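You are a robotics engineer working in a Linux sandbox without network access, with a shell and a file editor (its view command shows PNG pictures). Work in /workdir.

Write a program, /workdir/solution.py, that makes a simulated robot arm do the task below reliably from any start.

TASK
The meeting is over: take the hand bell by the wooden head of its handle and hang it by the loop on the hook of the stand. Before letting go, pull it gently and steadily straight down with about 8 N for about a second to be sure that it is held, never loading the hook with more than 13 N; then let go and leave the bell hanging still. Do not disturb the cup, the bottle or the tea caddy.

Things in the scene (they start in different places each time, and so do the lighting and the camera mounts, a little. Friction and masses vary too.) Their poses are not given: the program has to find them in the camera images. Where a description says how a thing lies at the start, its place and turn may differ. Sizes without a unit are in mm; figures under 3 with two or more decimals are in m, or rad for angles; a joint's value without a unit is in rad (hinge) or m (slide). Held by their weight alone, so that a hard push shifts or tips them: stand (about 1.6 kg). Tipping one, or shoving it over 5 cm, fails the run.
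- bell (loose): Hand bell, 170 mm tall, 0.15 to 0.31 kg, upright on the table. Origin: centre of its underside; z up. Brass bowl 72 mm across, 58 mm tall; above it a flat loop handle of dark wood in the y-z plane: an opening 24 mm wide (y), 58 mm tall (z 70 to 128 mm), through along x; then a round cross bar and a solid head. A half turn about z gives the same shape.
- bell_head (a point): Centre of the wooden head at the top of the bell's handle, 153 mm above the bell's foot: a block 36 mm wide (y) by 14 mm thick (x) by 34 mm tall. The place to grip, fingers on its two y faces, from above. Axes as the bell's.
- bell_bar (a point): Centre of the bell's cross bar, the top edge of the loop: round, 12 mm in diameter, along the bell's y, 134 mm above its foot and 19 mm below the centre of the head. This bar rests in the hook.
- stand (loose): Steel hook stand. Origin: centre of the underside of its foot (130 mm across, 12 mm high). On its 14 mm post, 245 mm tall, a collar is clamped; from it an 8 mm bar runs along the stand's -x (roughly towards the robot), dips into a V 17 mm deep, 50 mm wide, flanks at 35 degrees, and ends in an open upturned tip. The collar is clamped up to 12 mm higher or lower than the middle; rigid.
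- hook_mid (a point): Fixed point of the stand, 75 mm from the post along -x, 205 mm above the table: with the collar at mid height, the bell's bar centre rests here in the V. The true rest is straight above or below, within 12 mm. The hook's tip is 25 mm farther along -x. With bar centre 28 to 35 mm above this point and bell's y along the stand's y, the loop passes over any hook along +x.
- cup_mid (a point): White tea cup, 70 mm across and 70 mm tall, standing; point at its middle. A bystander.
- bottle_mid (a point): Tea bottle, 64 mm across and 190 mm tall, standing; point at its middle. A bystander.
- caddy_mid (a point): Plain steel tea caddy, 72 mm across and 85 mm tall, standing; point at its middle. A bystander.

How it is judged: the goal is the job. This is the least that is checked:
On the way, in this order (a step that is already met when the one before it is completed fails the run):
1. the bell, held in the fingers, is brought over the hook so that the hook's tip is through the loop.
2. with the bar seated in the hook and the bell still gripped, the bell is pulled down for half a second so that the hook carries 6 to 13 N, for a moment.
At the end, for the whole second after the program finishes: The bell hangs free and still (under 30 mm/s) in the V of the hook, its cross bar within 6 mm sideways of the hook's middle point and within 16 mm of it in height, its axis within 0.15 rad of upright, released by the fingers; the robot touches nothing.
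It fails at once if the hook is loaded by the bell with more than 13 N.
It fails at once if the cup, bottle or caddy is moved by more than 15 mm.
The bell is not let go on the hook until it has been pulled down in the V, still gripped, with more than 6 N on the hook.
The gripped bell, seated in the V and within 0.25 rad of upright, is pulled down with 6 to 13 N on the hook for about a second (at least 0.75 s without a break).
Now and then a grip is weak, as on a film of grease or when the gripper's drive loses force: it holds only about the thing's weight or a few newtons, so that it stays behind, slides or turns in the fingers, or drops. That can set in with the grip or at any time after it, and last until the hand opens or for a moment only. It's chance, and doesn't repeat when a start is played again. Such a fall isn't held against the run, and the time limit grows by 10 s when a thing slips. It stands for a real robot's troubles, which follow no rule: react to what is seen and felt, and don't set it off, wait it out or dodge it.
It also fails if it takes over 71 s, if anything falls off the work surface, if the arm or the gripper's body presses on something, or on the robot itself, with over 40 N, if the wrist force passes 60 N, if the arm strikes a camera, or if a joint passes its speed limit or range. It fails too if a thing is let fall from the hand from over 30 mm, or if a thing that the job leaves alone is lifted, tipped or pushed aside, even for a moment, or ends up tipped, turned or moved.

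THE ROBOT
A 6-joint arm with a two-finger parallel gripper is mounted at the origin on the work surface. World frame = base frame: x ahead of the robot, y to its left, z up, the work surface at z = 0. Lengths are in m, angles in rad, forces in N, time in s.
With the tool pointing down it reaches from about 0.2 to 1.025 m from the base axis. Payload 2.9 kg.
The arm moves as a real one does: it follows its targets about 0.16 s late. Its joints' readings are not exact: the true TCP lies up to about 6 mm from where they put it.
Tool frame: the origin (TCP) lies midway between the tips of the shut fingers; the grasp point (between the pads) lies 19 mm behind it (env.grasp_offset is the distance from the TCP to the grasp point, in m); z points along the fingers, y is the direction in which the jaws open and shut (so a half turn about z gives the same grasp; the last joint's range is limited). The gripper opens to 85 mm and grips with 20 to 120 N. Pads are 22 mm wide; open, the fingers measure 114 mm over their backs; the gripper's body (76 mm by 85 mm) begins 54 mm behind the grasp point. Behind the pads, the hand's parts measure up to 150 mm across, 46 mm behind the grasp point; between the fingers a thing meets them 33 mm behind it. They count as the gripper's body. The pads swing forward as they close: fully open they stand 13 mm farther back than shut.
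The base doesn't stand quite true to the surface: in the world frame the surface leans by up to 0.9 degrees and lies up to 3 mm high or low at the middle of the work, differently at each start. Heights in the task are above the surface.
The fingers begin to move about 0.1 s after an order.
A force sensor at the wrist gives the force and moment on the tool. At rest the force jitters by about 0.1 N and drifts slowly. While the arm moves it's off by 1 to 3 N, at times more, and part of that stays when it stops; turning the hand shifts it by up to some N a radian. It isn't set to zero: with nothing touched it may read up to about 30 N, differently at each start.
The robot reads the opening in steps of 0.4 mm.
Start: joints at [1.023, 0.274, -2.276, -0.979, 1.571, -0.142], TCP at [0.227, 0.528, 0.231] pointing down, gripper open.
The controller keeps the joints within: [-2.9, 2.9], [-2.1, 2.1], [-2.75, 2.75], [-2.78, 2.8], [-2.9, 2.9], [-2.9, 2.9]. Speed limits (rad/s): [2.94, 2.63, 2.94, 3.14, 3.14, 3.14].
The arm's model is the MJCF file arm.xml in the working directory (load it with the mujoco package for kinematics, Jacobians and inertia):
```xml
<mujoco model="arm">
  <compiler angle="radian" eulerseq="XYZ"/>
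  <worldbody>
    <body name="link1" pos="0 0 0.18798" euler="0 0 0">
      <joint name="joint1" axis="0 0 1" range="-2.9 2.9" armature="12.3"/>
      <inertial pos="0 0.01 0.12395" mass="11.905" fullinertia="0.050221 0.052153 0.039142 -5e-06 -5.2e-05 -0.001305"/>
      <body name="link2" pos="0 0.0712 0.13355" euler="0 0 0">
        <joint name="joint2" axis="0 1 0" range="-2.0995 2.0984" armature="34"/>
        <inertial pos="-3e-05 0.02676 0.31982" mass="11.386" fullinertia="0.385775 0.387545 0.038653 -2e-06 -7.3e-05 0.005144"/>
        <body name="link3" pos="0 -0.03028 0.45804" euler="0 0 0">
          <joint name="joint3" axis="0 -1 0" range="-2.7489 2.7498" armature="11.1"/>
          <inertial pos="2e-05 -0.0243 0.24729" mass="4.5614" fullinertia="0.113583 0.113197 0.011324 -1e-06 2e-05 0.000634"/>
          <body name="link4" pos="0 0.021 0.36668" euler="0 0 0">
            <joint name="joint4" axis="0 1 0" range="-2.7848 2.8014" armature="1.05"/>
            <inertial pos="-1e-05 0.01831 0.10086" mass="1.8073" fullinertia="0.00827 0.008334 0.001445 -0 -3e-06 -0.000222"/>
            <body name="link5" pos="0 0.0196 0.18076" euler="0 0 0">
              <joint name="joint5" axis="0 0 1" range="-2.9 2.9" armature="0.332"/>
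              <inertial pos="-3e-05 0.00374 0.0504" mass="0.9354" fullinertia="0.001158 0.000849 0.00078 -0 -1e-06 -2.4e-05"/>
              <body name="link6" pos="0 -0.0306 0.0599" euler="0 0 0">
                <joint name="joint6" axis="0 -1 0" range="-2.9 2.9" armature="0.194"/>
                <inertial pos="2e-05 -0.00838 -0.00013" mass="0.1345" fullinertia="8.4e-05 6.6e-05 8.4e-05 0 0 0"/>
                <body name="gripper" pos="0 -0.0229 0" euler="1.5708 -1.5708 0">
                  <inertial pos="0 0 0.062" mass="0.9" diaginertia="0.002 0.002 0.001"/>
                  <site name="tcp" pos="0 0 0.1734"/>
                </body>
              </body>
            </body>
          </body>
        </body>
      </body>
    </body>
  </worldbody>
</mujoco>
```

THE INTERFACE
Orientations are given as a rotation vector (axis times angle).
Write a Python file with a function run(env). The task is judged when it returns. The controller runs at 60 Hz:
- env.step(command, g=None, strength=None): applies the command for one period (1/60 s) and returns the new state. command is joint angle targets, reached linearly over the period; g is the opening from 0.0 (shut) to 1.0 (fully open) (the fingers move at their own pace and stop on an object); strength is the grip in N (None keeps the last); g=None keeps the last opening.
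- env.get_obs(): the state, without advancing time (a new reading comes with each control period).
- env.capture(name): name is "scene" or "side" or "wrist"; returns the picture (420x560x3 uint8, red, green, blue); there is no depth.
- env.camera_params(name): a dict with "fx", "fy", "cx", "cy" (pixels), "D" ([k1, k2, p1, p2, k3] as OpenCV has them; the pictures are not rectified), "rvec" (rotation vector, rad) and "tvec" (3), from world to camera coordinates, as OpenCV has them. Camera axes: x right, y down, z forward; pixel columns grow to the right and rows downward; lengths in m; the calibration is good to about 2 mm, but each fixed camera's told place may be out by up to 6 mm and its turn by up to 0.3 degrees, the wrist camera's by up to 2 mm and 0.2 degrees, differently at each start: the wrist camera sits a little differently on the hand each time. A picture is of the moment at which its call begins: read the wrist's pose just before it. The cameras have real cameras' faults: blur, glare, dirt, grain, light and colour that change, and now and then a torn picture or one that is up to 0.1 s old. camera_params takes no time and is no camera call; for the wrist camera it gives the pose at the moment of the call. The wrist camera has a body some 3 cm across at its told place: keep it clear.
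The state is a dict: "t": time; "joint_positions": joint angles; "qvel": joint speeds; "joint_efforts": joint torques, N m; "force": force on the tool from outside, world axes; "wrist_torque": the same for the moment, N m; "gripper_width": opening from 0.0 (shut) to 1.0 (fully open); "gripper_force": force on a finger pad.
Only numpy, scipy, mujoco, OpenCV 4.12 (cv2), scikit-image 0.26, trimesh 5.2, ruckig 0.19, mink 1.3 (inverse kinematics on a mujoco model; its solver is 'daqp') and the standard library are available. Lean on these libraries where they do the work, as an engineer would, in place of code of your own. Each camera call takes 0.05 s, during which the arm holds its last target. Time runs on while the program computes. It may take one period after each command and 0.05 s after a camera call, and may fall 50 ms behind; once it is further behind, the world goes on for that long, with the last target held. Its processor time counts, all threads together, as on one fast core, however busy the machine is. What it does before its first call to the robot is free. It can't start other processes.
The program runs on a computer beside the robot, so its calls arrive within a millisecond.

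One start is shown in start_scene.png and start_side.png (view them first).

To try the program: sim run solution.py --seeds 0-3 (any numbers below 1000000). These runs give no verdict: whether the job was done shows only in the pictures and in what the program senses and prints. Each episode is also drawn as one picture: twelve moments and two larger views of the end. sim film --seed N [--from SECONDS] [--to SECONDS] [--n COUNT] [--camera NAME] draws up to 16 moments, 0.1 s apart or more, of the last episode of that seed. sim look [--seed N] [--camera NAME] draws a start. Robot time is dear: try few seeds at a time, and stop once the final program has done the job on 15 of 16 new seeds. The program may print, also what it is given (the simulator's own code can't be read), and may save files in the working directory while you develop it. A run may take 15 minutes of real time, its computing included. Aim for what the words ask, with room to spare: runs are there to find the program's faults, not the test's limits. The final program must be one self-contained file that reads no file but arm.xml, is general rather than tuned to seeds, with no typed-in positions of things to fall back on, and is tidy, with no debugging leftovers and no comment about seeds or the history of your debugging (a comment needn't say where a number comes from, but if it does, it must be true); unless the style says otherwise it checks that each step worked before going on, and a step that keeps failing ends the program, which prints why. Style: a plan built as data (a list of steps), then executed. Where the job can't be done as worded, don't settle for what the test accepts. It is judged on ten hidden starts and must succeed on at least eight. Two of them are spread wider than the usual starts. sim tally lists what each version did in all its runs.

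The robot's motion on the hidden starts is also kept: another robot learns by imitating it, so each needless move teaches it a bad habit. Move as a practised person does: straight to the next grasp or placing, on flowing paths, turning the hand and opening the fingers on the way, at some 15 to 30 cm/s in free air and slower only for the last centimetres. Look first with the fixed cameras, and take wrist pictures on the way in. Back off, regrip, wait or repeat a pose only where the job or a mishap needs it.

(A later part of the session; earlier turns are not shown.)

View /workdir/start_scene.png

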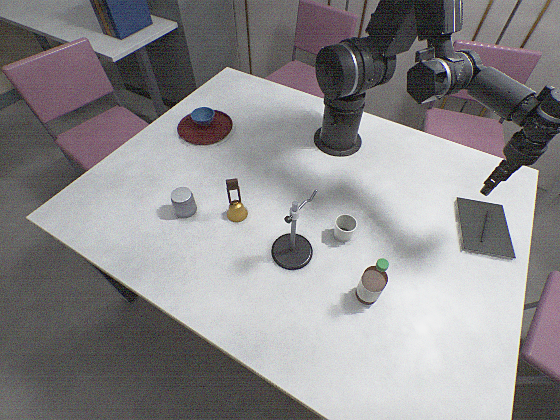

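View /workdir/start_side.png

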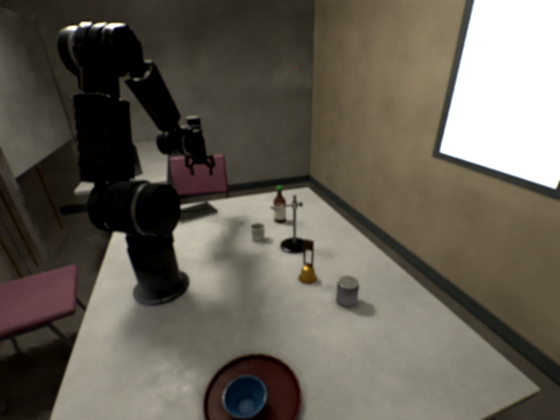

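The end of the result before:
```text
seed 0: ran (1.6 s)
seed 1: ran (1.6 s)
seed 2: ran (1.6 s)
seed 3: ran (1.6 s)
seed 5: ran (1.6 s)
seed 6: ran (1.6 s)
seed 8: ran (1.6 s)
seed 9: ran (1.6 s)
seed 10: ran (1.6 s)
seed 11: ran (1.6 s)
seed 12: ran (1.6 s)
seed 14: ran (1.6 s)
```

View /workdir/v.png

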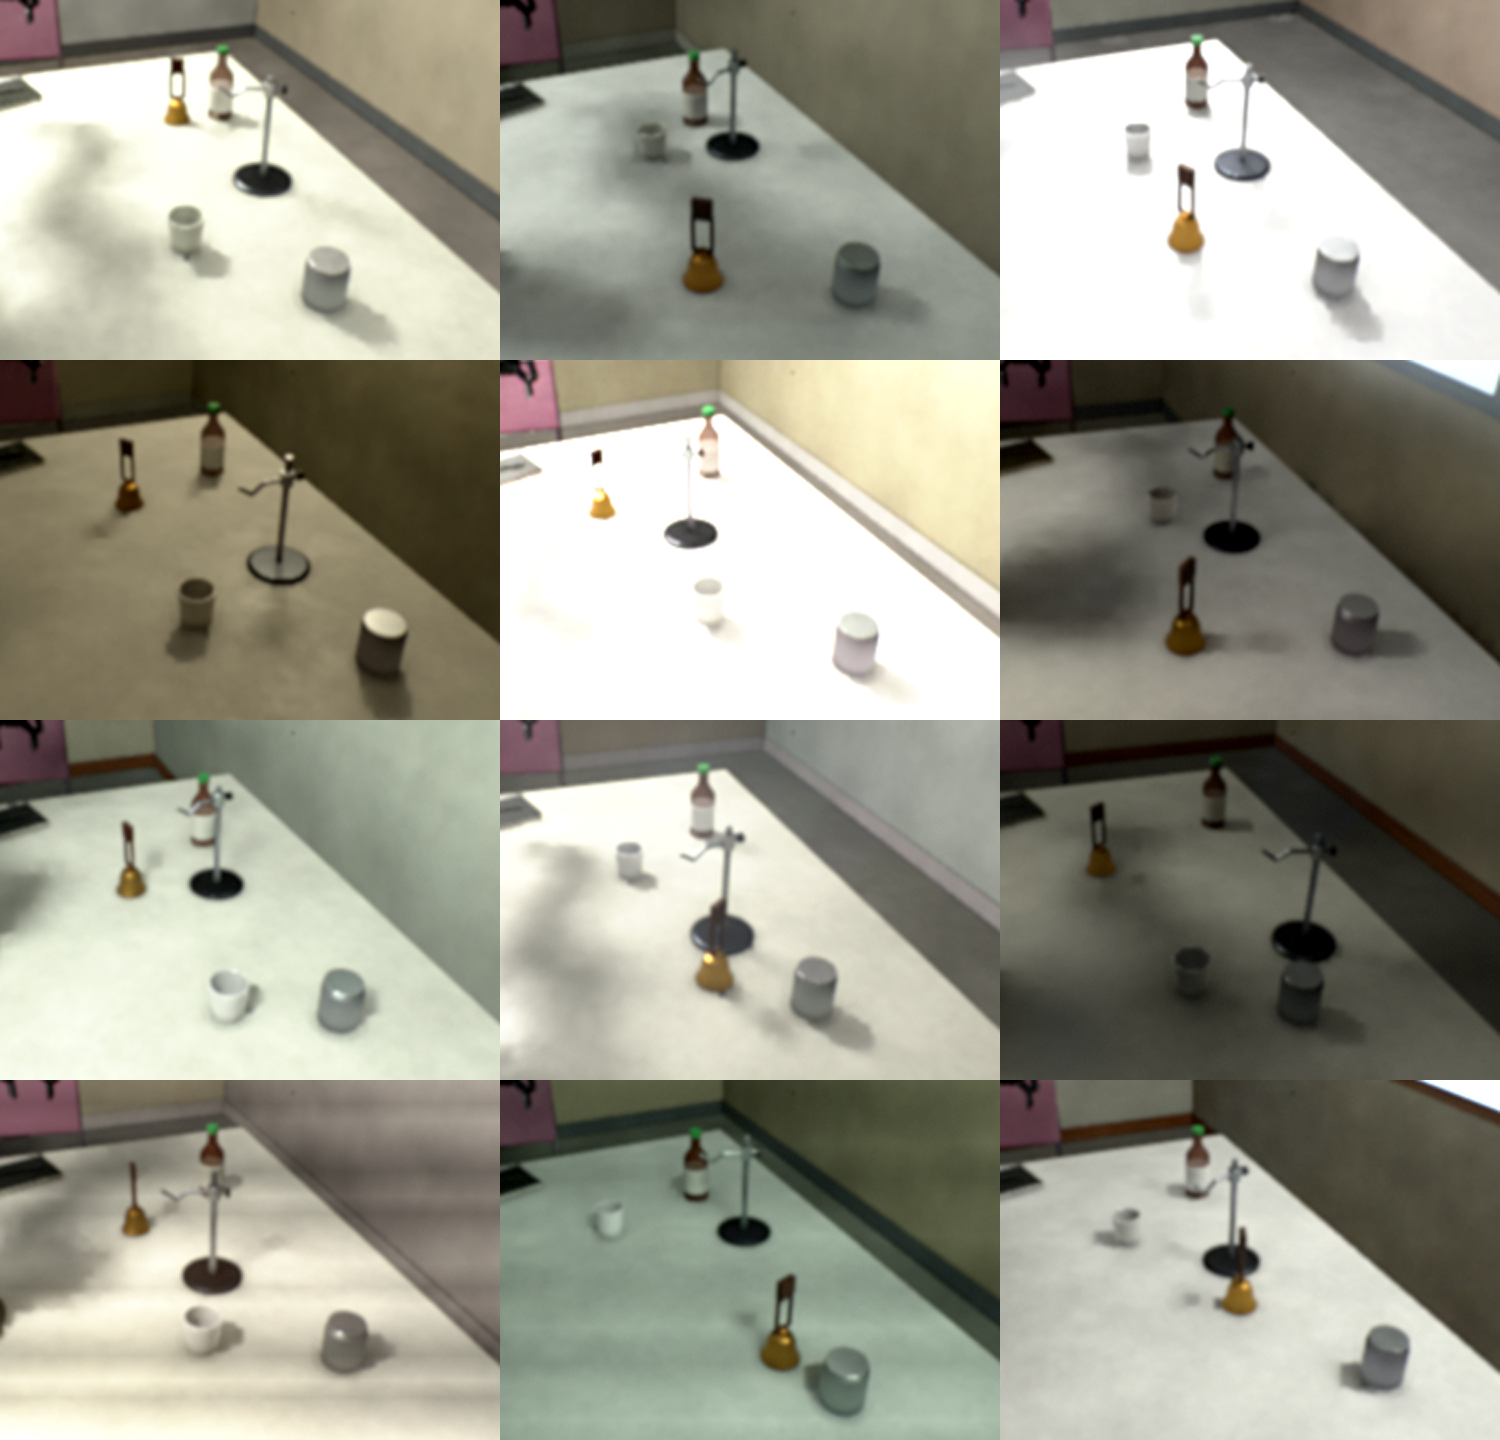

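```bash
cd /workdir; cat > vis.py <<'E'
import cv2, numpy as np
from scipy.spatial.transform import Rotation
cv2.setNumThreads(1)
CELL=0.004
GRID=np.stack(np.meshgrid(np.arange(0.15,0.95,CELL),np.arange(-0.6,0.6,CELL),indexing='ij'),-1).astype(np.float32)
def sample(image, uv):
    flat=np.ascontiguousarray(uv,np.float32).reshape(-1,uv.shape[-2],2)
    return cv2.remap(image,flat,None,cv2.INTER_LINEAR,borderMode=cv2.BORDER_REPLICATE).reshape(uv.shape[:-1]+image.shape[2:])
class View:
    def __init__(s,p,img):
        s.R=cv2.Rodrigues(np.asarray(p['rvec'],float))[0]; s.eye=-s.R.T@p['tvec']
        s.f=np.array([p['fx'],p['fy']]); s.c=np.array([p['cx'],p['cy']]); s.D=p['D']; s.img=img
        s.log=np.log(cv2.GaussianBlur(img.astype(np.float32),(0,0),0.7)+6)
    def project(s,P):
        q=(P-s.eye)@s.R.T; xy=q[...,:2]/np.maximum(q[...,2:],0.01)
        r2=np.minimum((xy*xy).sum(-1,keepdims=True),2); k1,k2,_,_,k3=s.D
        return xy*(1+r2*(k1+r2*(k2+r2*k3)))*s.f+s.c
    def plan(s,z):
        return sample(s.log,s.project(np.dstack([GRID,np.full(GRID.shape[:2],z)])))
def peak(v):
    i=np.unravel_index(v.argmax(),v.shape); return GRID[i].astype(float),v[i]
def colour(views,z,fn,sig):
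    t=0
    for v in views:
        a=v.plan(z); a=a-np.median(a[20:140:4,60:240:4].reshape(-1,3),0)
        t=t+np.sqrt(cv2.GaussianBlur(np.clip(fn(*cv2.split(a)),0,1),(0,0),sig/CELL))
    return peak(t/len(views))
brass=lambda r,g,b: np.minimum((g-b-0.1)/0.25,(r-g+0.05)/0.1)
green=lambda r,g,b: (g-np.maximum(r,b)-0.05)/0.15
def foot(views):
    k=np.arange(-20,21)*CELL; X,Y=np.meshgrid(k,k,indexing='ij'); r=np.hypot(X,Y)+1e-9
    w=np.exp(-0.5*((r-0.066)/0.003)**2); w/=w.sum(); t=0
    for v in views:
        a=v.plan(0.006).mean(-1); gx,gy=np.gradient(a); n=np.hypot(gx,gy)+0.05
        t=t+cv2.filter2D(gx/n,-1,w*X/r)+cv2.filter2D(gy/n,-1,w*Y/r)
    return peak(t/len(views))
def unit(v): return v/np.sqrt((v*v).sum(-1,keepdims=True)+1e-18)
# outline rows: point, tangent, n1, n2, radius
def rod(a,b,r,n):
    a,b=np.array(a,float),np.array(b,float); t=unit(b-a)
    return np.array([[*(a+(b-a)*u),*t,0,0,0,0,0,0,s*r] for u in (np.arange(n)+.5)/n for s in (1,-1)])
def edge(a,b,n1,n2,n):
    a,b=np.array(a,float),np.array(b,float); t=unit(b-a)
    return np.array([[*(a+(b-a)*u),*t,*n1,*n2,0] for u in (np.arange(n)+.5)/n])
def rim(r,z,up,n):
    return np.array([[r*np.cos(a),r*np.sin(a),z,-np.sin(a),np.cos(a),0,np.cos(a),np.sin(a),0,0,0,up,0] for a in np.arange(n)*2*np.pi/n])
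def outline(M,R,p,view):
    eye=np.einsum('hji,hj->hi',R,view.eye-p)
    v=eye[:,None]-M[:,:3]; o=unit(np.cross(M[:,3:6],v))
    rd=M[:,12]!=0
    seen=rd|((v*M[:,6:9]).sum(-1)*(v*M[:,9:12]).sum(-1)<0)
    o*=np.sign(M[:,12]+(o*(M[:,6:9]+M[:,9:12])).sum(-1))[...,None]
    P=M[:,:3]+o*np.abs(M[:,12:]); Rt=R.transpose(0,2,1)
    uv=view.project(P@Rt+p[:,None]); n=unit(view.project((P+0.001*o)@Rt+p[:,None])-uv)
    return uv,n,seen
def rotz(a): return Rotation.from_rotvec(np.multiply.outer(a,[0,0,1])).as_matrix()
def score(M,R,p,view,d=1.0):
    uv,n,seen=outline(M,R,p,view); g=view.log.mean(-1)
    c=sample(g,uv+d*n)-sample(g,uv-d*n)
    return (np.tanh(c/0.4)*seen).sum(-1)/seen.sum(-1)
def handle():
    o=[]
    for sx in (1,-1):
        o.append(edge((sx*.007,-.018,.17),(sx*.007,.018,.17),(sx,0,0),(0,0,1),5))
        o.append(edge((-.007,sx*.018,.17),(.007,sx*.018,.17),(0,sx,0),(0,0,1),2))
        o.append(rod((0,sx*.015,.075),(0,sx*.015,.128),.004,5))
        for sy in (1,-1): o.append(edge((sx*.007,sy*.018,.136),(sx*.007,sy*.018,.17),(sx,0,0),(0,sy,0),4))
    return np.vstack(o)
HANDLE=handle()
HOOK=np.vstack([rod((-.015,0,.21),(-.05,0,.21),.004,5),rod((-.05,0,.21),(-.075,0,.193),.004,4),rod((-.075,0,.193),(-.1,0,.21),.004,4)])
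def search(M,xy,yaws,zs,views):
    tot=0
    for v in views:
        Y,Z=[a.ravel() for a in np.meshgrid(yaws,zs)]
        uv,n,seen=outline(M,rotz(Y),np.c_[np.tile(xy,(len(Y),1)),Z],v); g=v.log.mean(-1)
        best=-1
        for du in np.arange(-2,2.1,1):
            for dv in np.arange(-2,2.1,1):
                c=sample(g,uv+n+(du,dv))-sample(g,uv-n+(du,dv))
                best=np.maximum(best,(np.tanh(c/0.4)*seen).sum(-1)/seen.sum(-1)-0.004*(du*du+dv*dv))
        tot=tot+best
    i=tot.argmax(); return Y[i],Z[i],tot[i]
def coarse(V):
    b,sb=colour(V,0.025,brass,0.015); g,sg=colour(V,0.183,green,0.008); f,sf=foot(V)
    by=search(HANDLE,b,np.radians(np.arange(-90,90,5)),[0],V)
    sy=search(HOOK,f,np.arctan2(f[1],f[0])+np.radians(np.arange(-80,80,2)),np.arange(-.012,.013,.006),V)
    return b,sb,g,sg,f,sf,np.array(by),np.array(sy)
E
cat > an1.py <<'E'
from vis import *
import pickle,glob,time
np.set_printoptions(precision=3,suppress=True,linewidth=200)
T=[]
for fn in sorted(glob.glob('data/p0*')):
    d=pickle.load(open(fn,'rb'));t=time.time()
    V=[View(d[n][0],np.median(d[n][1],0).astype(np.uint8)) for n in('scene','side')]
    r=coarse(V);print(fn[8:11],*[np.round(x,3) for x in r],round(time.time()-t,2))
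    b,_,g,_,f,_,by,sy=r
    for v in V:
      for M,xy,y in((HANDLE,b,by),(HOOK,f,sy)):
        uv,n,s=outline(M,rotz(y[:1]),np.array([[*xy,y[1]]]),v);uv=uv[s];c=uv.mean(0).astype(int)-24
        im=cv2.resize(v.img[c[1]:c[1]+48,c[0]:c[0]+48],None,fx=4,fy=4,interpolation=cv2.INTER_CUBIC)
        for u in uv: cv2.circle(im,tuple(((u-c+.5)*4).astype(int)),1,(255,0,0),-1)
        T.append(im)
cv2.imwrite('v.png',np.vstack([np.hstack(T[i:i+8]) for i in range(0,len(T),8)])[...,::-1])
E
python an1.py
```

View /workdir/v.png

```text
000 [0.594 0.324] 0.913 [0.702 0.308] 0.902 [ 0.67  -0.004] 0.752 [1.484 0.    1.354] [-0.39   0.012  0.789] 0.13
001 [ 0.438 -0.224] 0.935 [0.63  0.308] 0.935 [0.666 0.156] 0.634 [0.96  0.    1.729] [ 0.3   -0.006  0.823] 0.12
002 [ 0.458 -0.136] 0.942 [0.67  0.352] 0.899 [0.662 0.048] 0.715 [0.524 0.    1.406] [-0.312  0.012  0.659] 0.12
003 [0.446 0.264] 0.933 [0.69  0.356] 0.949 [ 0.654 -0.088] 0.552 [0.524 0.    1.491] [ 0.111 -0.012  1.126] 0.13
005 [0.378 0.28 ] 0.941 [0.686 0.364] 0.912 [0.538 0.112] 0.707 [-1.047  0.     1.112] [-0.144  0.     0.544] 0.14
006 [ 0.422 -0.216] 0.947 [0.718 0.356] 0.939 [0.618 0.064] 0.801 [-0.873  0.     1.68 ] [-0.071  0.012  0.719] 0.14
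008 [0.422 0.164] 0.922 [0.658 0.324] 0.939 [0.618 0.12 ] 0.697 [0.087 0.    1.437] [0.227 0.012 0.822] 0.12
009 [ 0.494 -0.18 ] 0.926 [0.666 0.348] 0.811 [ 0.558 -0.068] 0.682 [-0.873  0.     1.309] [0.263 0.006 0.808] 0.13
010 [0.382 0.248] 0.955 [0.714 0.388] 0.937 [ 0.706 -0.136] 0.755 [-1.047  0.     1.581] [-0.26  0.    1.03] 0.12
011 [0.414 0.224] 0.941 [0.642 0.34 ] 0.944 [ 0.518 -0.008] 0.748 [-0.175  0.     1.538] [-0.33  -0.006  1.084] 0.13
012 [ 0.562 -0.264] 0.874 [0.646 0.336] 0.917 [0.69  0.128] 0.722 [-1.222  0.     1.651] [-0.27  -0.006  0.641] 0.12
014 [ 0.574 -0.1  ] 0.936 [0.662 0.368] 0.956 [0.618 0.04 ] 0.722 [-0.349  0.     1.18 ] [ 0.239 -0.006  0.941] 0.12
```

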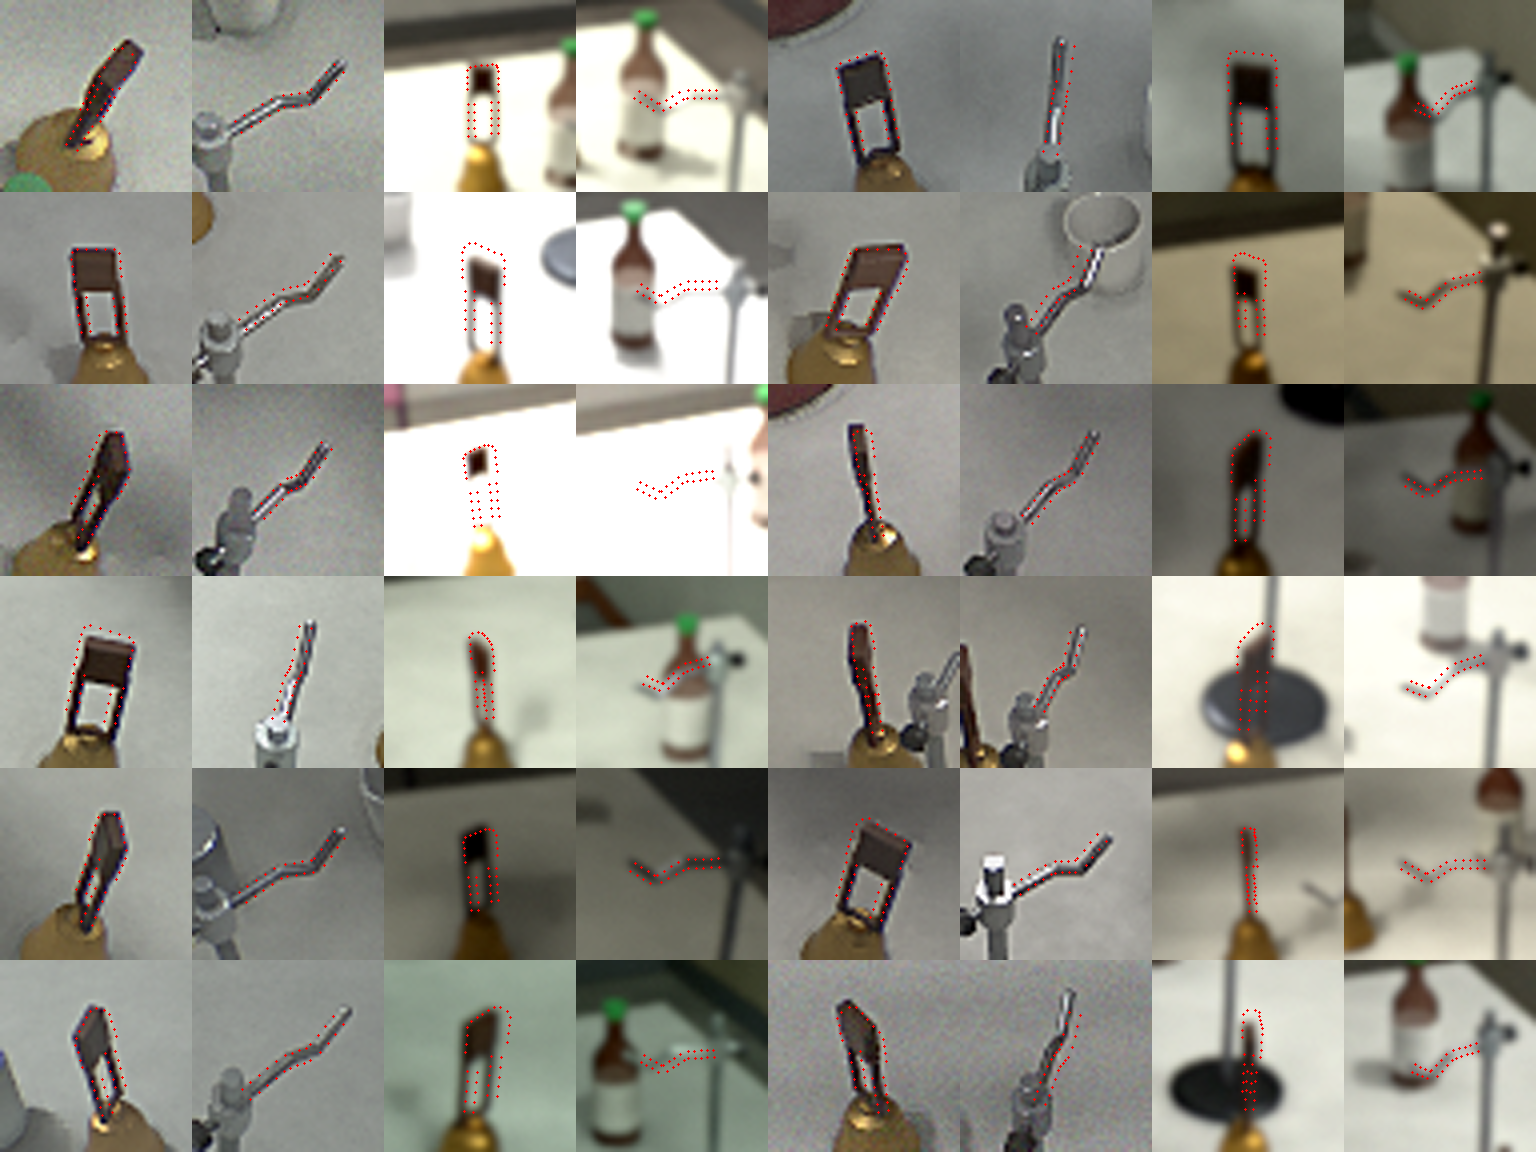

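```bash
cd /workdir; cat vis.py > probe1.py; cat >> probe1.py <<'E'
import mujoco,pickle
m=mujoco.MjModel.from_xml_path('arm.xml');D=mujoco.MjData(m)
def fk(q):
    D.qpos[:]=q;mujoco.mj_kinematics(m,D);return D.site_xpos[0].copy(),D.site_xmat[0].reshape(3,3).copy()
def ik(x,q):
    Rt=rotz(x[3])@np.diag([1,-1,-1.]);J=np.zeros((6,6))
    for _ in range(3):
        p,R=fk(q);mujoco.mj_comPos(m,D);mujoco.mj_jacSite(m,D,J[:3],J[3:],0)
        q=q+np.linalg.solve(J,np.r_[x[:3]-p,cv2.Rodrigues(Rt@R.T)[0].ravel()])
    return q
def run(env):
    L=[];P=[];S={}
    o=env.get_obs();S['q']=o['joint_positions'];p,R=fk(S['q']);S['x']=np.r_[p,np.arctan2(R[1,0],R[0,0])]
    def cap(n,tag):
        c=env.camera_params(n);o=env.get_obs();im=env.capture(n);P.append((tag,n,c,im,o));return View(c,im)
    def mv(x,T,g=None,st=None,w=0.4):
        x0=S['x'];x=np.array(x);n=int(T*60)
        for i in range(1,n+int(w*60)+1):
            u=min(i/n,1);S['x']=x0+(x-x0)*(10*u**3-15*u**4+6*u**5);S['q']=ik(S['x'],S['q']);o=env.step(S['q'],g,st);L.append((S['x'],o))
        print(round(o['t'],2),np.round(fk(o['joint_positions'])[0]-x[:3],4),np.round(o['force'],2),np.round(o['wrist_torque'],3),round(o['gripper_width']*85,1),round(o['gripper_force'],1))
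    b,_,g,_,f,_,by,sy=r=coarse([cap('scene','0'),cap('side','0')])
    mv(S['x']+[0,0,.08,0],.8,w=0)
    mv([*b,.30,by[0]],3,0.75);cap('wrist','b')
    for z in(.25,.2): mv([*b,z,by[0]],.6);cap('wrist','b')
    mv([*b,.134,by[0]],1);cap('wrist','b')
    mv(S['x'],.6,0,60);cap('wrist','b')
    mv([*b,.237,by[0]],1);cap('wrist','b')
    e=np.array([np.cos(sy[0]),np.sin(sy[0])])
    mv([*(f-.19*e),.237,sy[0]],2.5);cap('wrist','h')
    for dd in(.16,.13): mv([*(f-dd*e),.237,sy[0]],.6);cap('wrist','h')
    cap('scene','h');cap('side','h')
    pickle.dump((r,L,P),open('data/p1_%s.pkl'%open('tag').read().strip(),'wb'))
E
for s in 1 3 5; do printf "%03d" $s > tag; sim run probe1.py --seeds $s; done
cat > an2.py <<'E'
import numpy as np, pickle, glob, cv2
rows=[]
for f in sorted(glob.glob('data/p1*')):
    r,L,P=pickle.load(open(f,'rb'));rows.append(np.vstack([P[i][3] for i in (3,4,6,10)]))
cv2.imwrite('v.png',np.hstack(rows)[...,::-1])
E
python an2.py
```

View /workdir/v.png

```text
seed 1: ran (16.85 s)
  peaks (forces smoothed over 0.04 s; joint_speed as a share of its limit): {'wrist_N': 22.01, 'joint_speed': 0.46}
  printed:
    0.9 [ 0.0001  0.0001 -0.0063] [  2.68 -15.87  -6.73] [-0.186  0.063 -0.205] 85.2 0.0
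    4.3 [-0.0001  0.0004  0.0002] [  2.46 -15.95  -7.47] [-0.165  0.083 -0.232] 63.9 0.0
    5.35 [ 0.0008 -0.0006  0.0008] [  2.55 -16.23  -7.28] [-0.17   0.084 -0.232] 63.9 0.0
    6.4 [ 0.0005 -0.0004  0.0011] [  2.33 -16.05  -7.36] [-0.164  0.084 -0.237] 63.9 0.0
    7.85 [ 0.0003 -0.0003  0.0006] [  2.53 -16.07  -7.31] [-0.169  0.081 -0.235] 63.9 0.0
    8.9 [ 0.0006 -0.0005  0.0011] [  0.64 -14.41   4.28] [ 0.261  0.719 -0.268] 36.1 58.7
    10.35 [-0.0008  0.0005 -0.0022] [  2.58 -16.3   -9.65] [-0.164  0.072 -0.234] 36.1 60.1
    13.3 [-0.0001 -0.0002  0.0001] [  1.95 -16.22  -9.43] [-0.1    0.108 -0.28 ] 36.1 60.1
    14.35 [-0.0006 -0.0001 -0.0007] [  1.91 -16.26  -9.56] [-0.082  0.101 -0.268] 36.1 60.2
    15.4 [-0.0006 -0.0001 -0.0007] [  1.98 -16.32  -9.63] [-0.085  0.086 -0.271] 36.1 60.2
seed 1 drawn, picture: /workdir/pics/film_15_1.png
1 run
seed 3: ran (16.85 s)
  peaks (forces smoothed over 0.04 s; joint_speed as a share of its limit): {'wrist_N': 19.63, 'joint_speed': 0.24}
  printed:
    0.9 [ 0.0001  0.0001 -0.0063] [8.17 0.29 0.68] [-0.013 -0.099 -0.056] 85.2 0.0
    4.3 [-0.0001  0.0001  0.    ] [ 7.97 -0.18  0.41] [-0.007 -0.104 -0.02 ] 63.9 0.0
    5.35 [0.0008 0.0004 0.0007] [ 8.31 -0.27  0.35] [ 0.    -0.116 -0.017] 63.9 0.0
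    6.4 [0.0005 0.0002 0.001 ] [ 8.13 -0.33  0.3 ] [-0.019 -0.107 -0.03 ] 63.9 0.0
    7.85 [0.0003 0.0002 0.0007] [ 8.05 -0.46  0.32] [-0.011 -0.105 -0.012] 63.9 0.0
    8.9 [ 0.0009 -0.0001  0.0011] [ 7.54 -1.01  6.52] [-0.395 -0.107 -0.026] 35.4 59.3
    10.35 [-0.0006 -0.0007 -0.0022] [ 7.88 -0.51 -1.9 ] [-0.005 -0.134 -0.029] 35.4 60.1
    13.3 [-0.      0.0003  0.0001] [ 8.03 -0.41 -1.74] [-0.001 -0.122  0.001] 35.4 60.1
    14.35 [-0.0005  0.0001 -0.0007] [ 7.99 -0.59 -1.71] [-0.017 -0.121 -0.001] 35.4 60.1
    15.4 [-0.0005  0.0002 -0.0007] [ 7.97 -0.57 -1.62] [-0.014 -0.126 -0.   ] 35.4 60.1
seed 3 drawn, picture: /workdir/pics/film_16_3.png
1 run
seed 5: ran (16.85 s)
  peaks (forces smoothed over 0.04 s; joint_speed as a share of its limit): {'wrist_N': 22.92, 'joint_speed': 0.32}
  printed:
    0.9 [ 0.0001  0.0001 -0.0062] [  4.26 -20.21  -3.45] [-1.213 -0.415  0.854] 85.2 0.0
    4.3 [-0.0001  0.0001 -0.    ] [  4.64 -20.87  -3.79] [-1.436 -0.234 -0.53 ] 63.9 0.0
    5.35 [0.0006 0.0003 0.0022] [  4.87 -20.79  -3.88] [-1.429 -0.226 -0.532] 63.9 0.0
    6.4 [0.0002 0.0001 0.0002] [  4.79 -20.89  -4.03] [-1.431 -0.232 -0.529] 63.9 0.0
    7.85 [0.0004 0.0002 0.0009] [  4.73 -20.99  -4.03] [-1.444 -0.219 -0.532] 63.9 0.0
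    8.9 [0.0005 0.0003 0.0006] [  3.   -22.17  10.41] [-1.814  0.536 -0.499] 36.5 58.6
    10.35 [-0.0009 -0.0004 -0.0023] [  4.71 -20.76  -6.79] [-1.444 -0.255 -0.524] 36.5 60.3
    13.3 [0.0001 0.0001 0.    ] [  4.83 -20.43  -6.81] [-1.408 -0.401  0.208] 36.5 60.3
    14.35 [-0.0009 -0.0001 -0.0009] [  4.46 -20.49  -7.16] [-1.409 -0.358  0.224] 36.5 60.3
    15.4 [-0.0005 -0.0001 -0.0006] [  4.55 -20.49  -6.8 ] [-1.401 -0.38   0.223] 36.5 60.3
seed 5 drawn, picture: /workdir/pics/film_17_5.png
1 run
```

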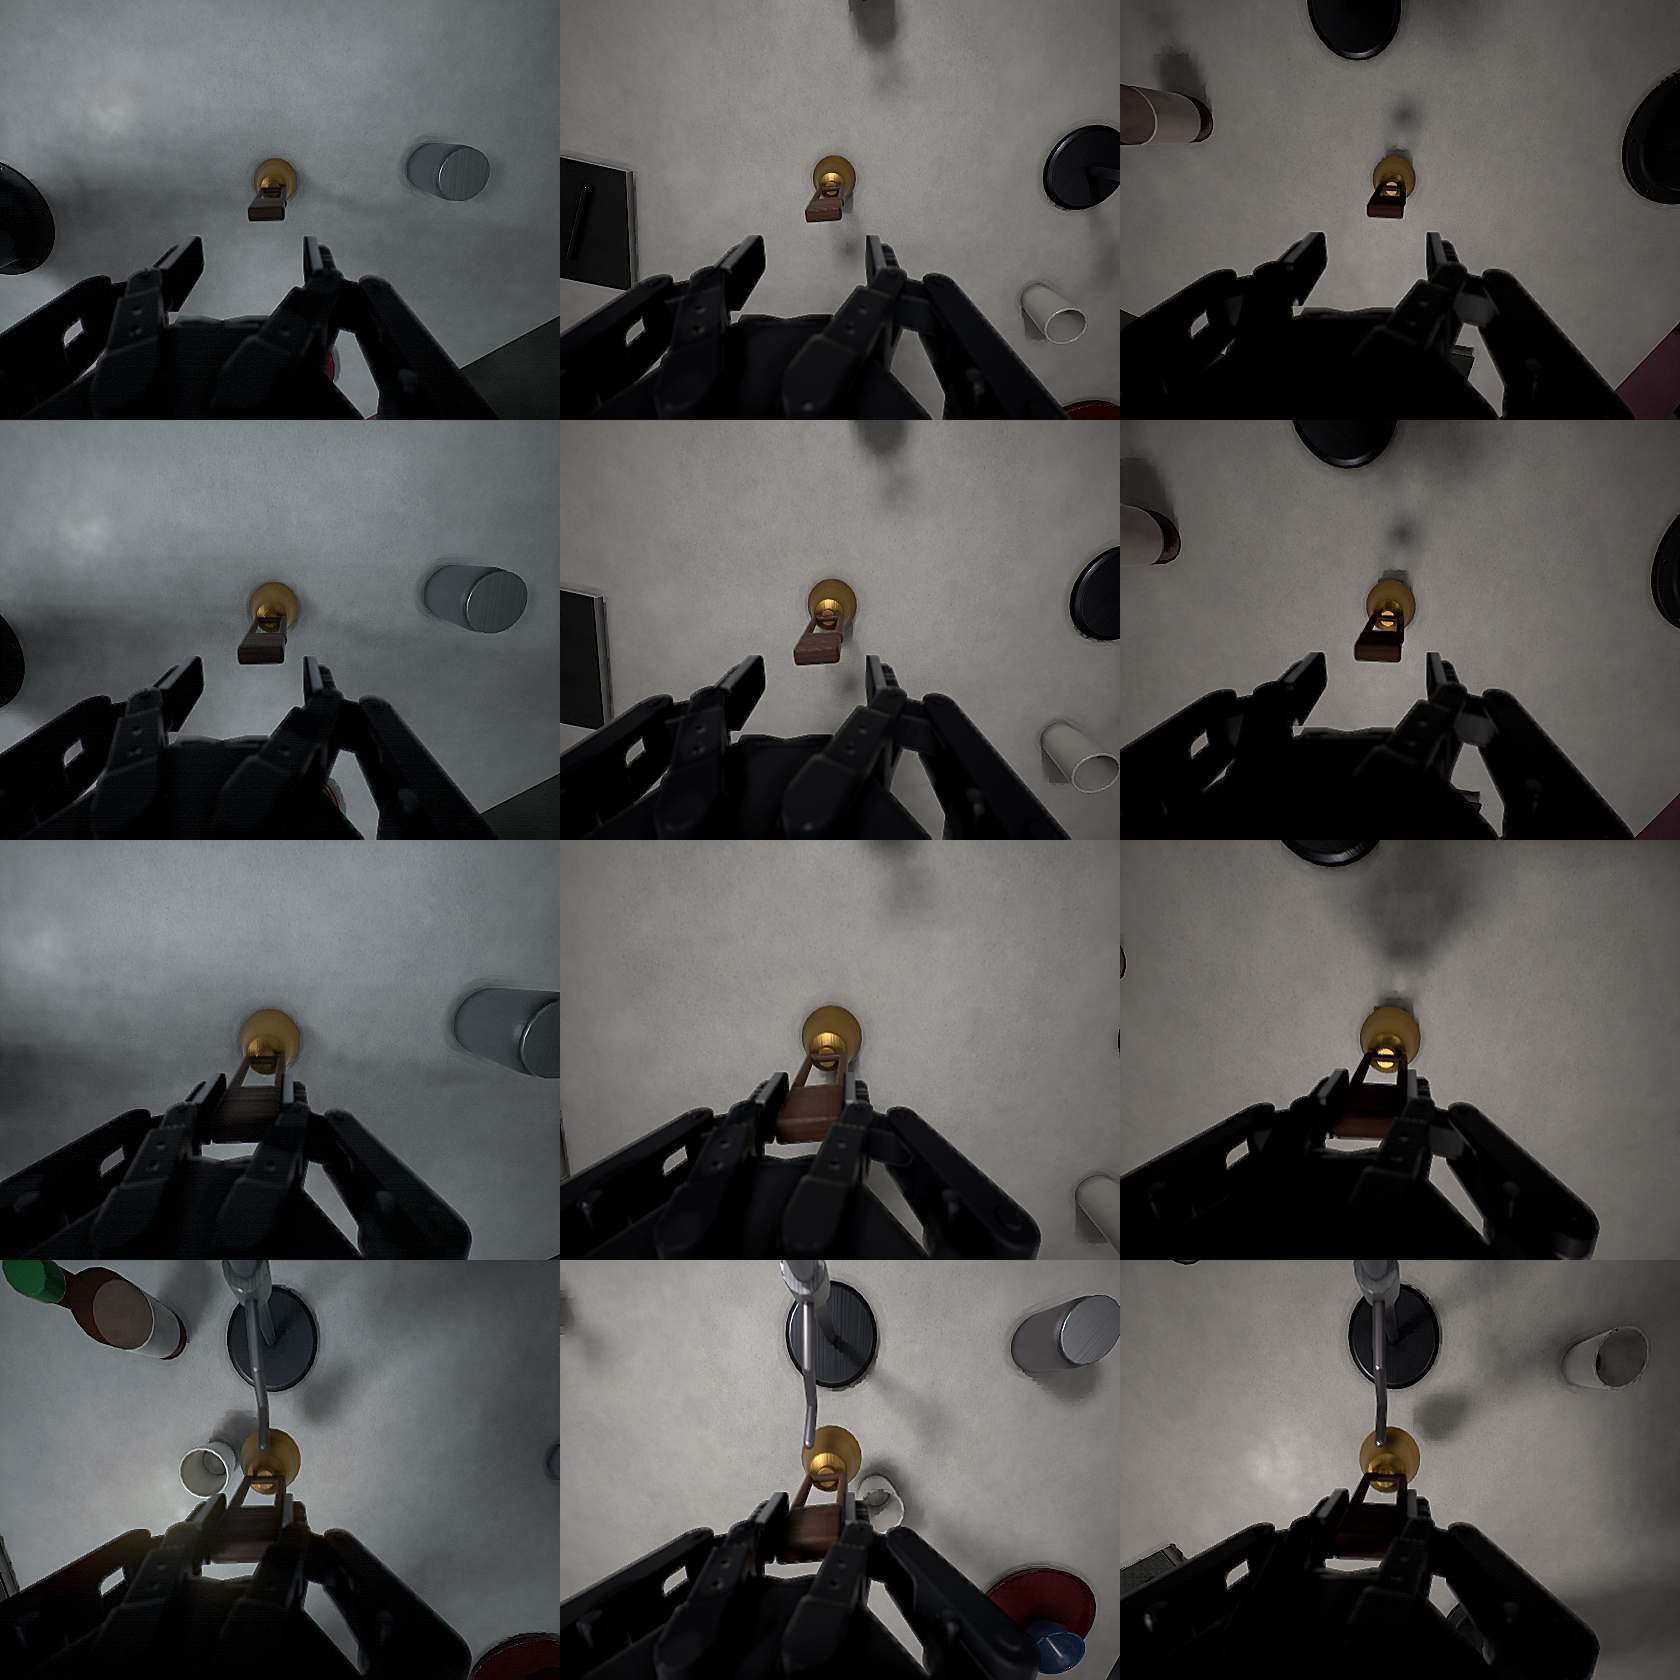

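```bash
cd /workdir; cat > an2.py <<'E'
import numpy as np, pickle, glob, cv2
rows=[];r2=[]
G=lambda a,k:cv2.resize((255*(a/255.)**.6).astype(np.uint8),None,fx=k,fy=k,interpolation=cv2.INTER_CUBIC)
for f in sorted(glob.glob('data/p1*')):
    r,L,P=pickle.load(open(f,'rb'));rows.append(np.hstack([G(P[i][3][0:240,215:300],3) for i in (8,9)]))
    r2.append(np.vstack([G(P[4][3][150:260,215:317],5),G(P[10][3][160:320,175:345],3)]))
cv2.imwrite('v.png',np.vstack([np.hstack(rows),np.hstack(r2)])[...,::-1])
E
python an2.py
```

View /workdir/v.png

View /workdir/pics/film_16_3.png

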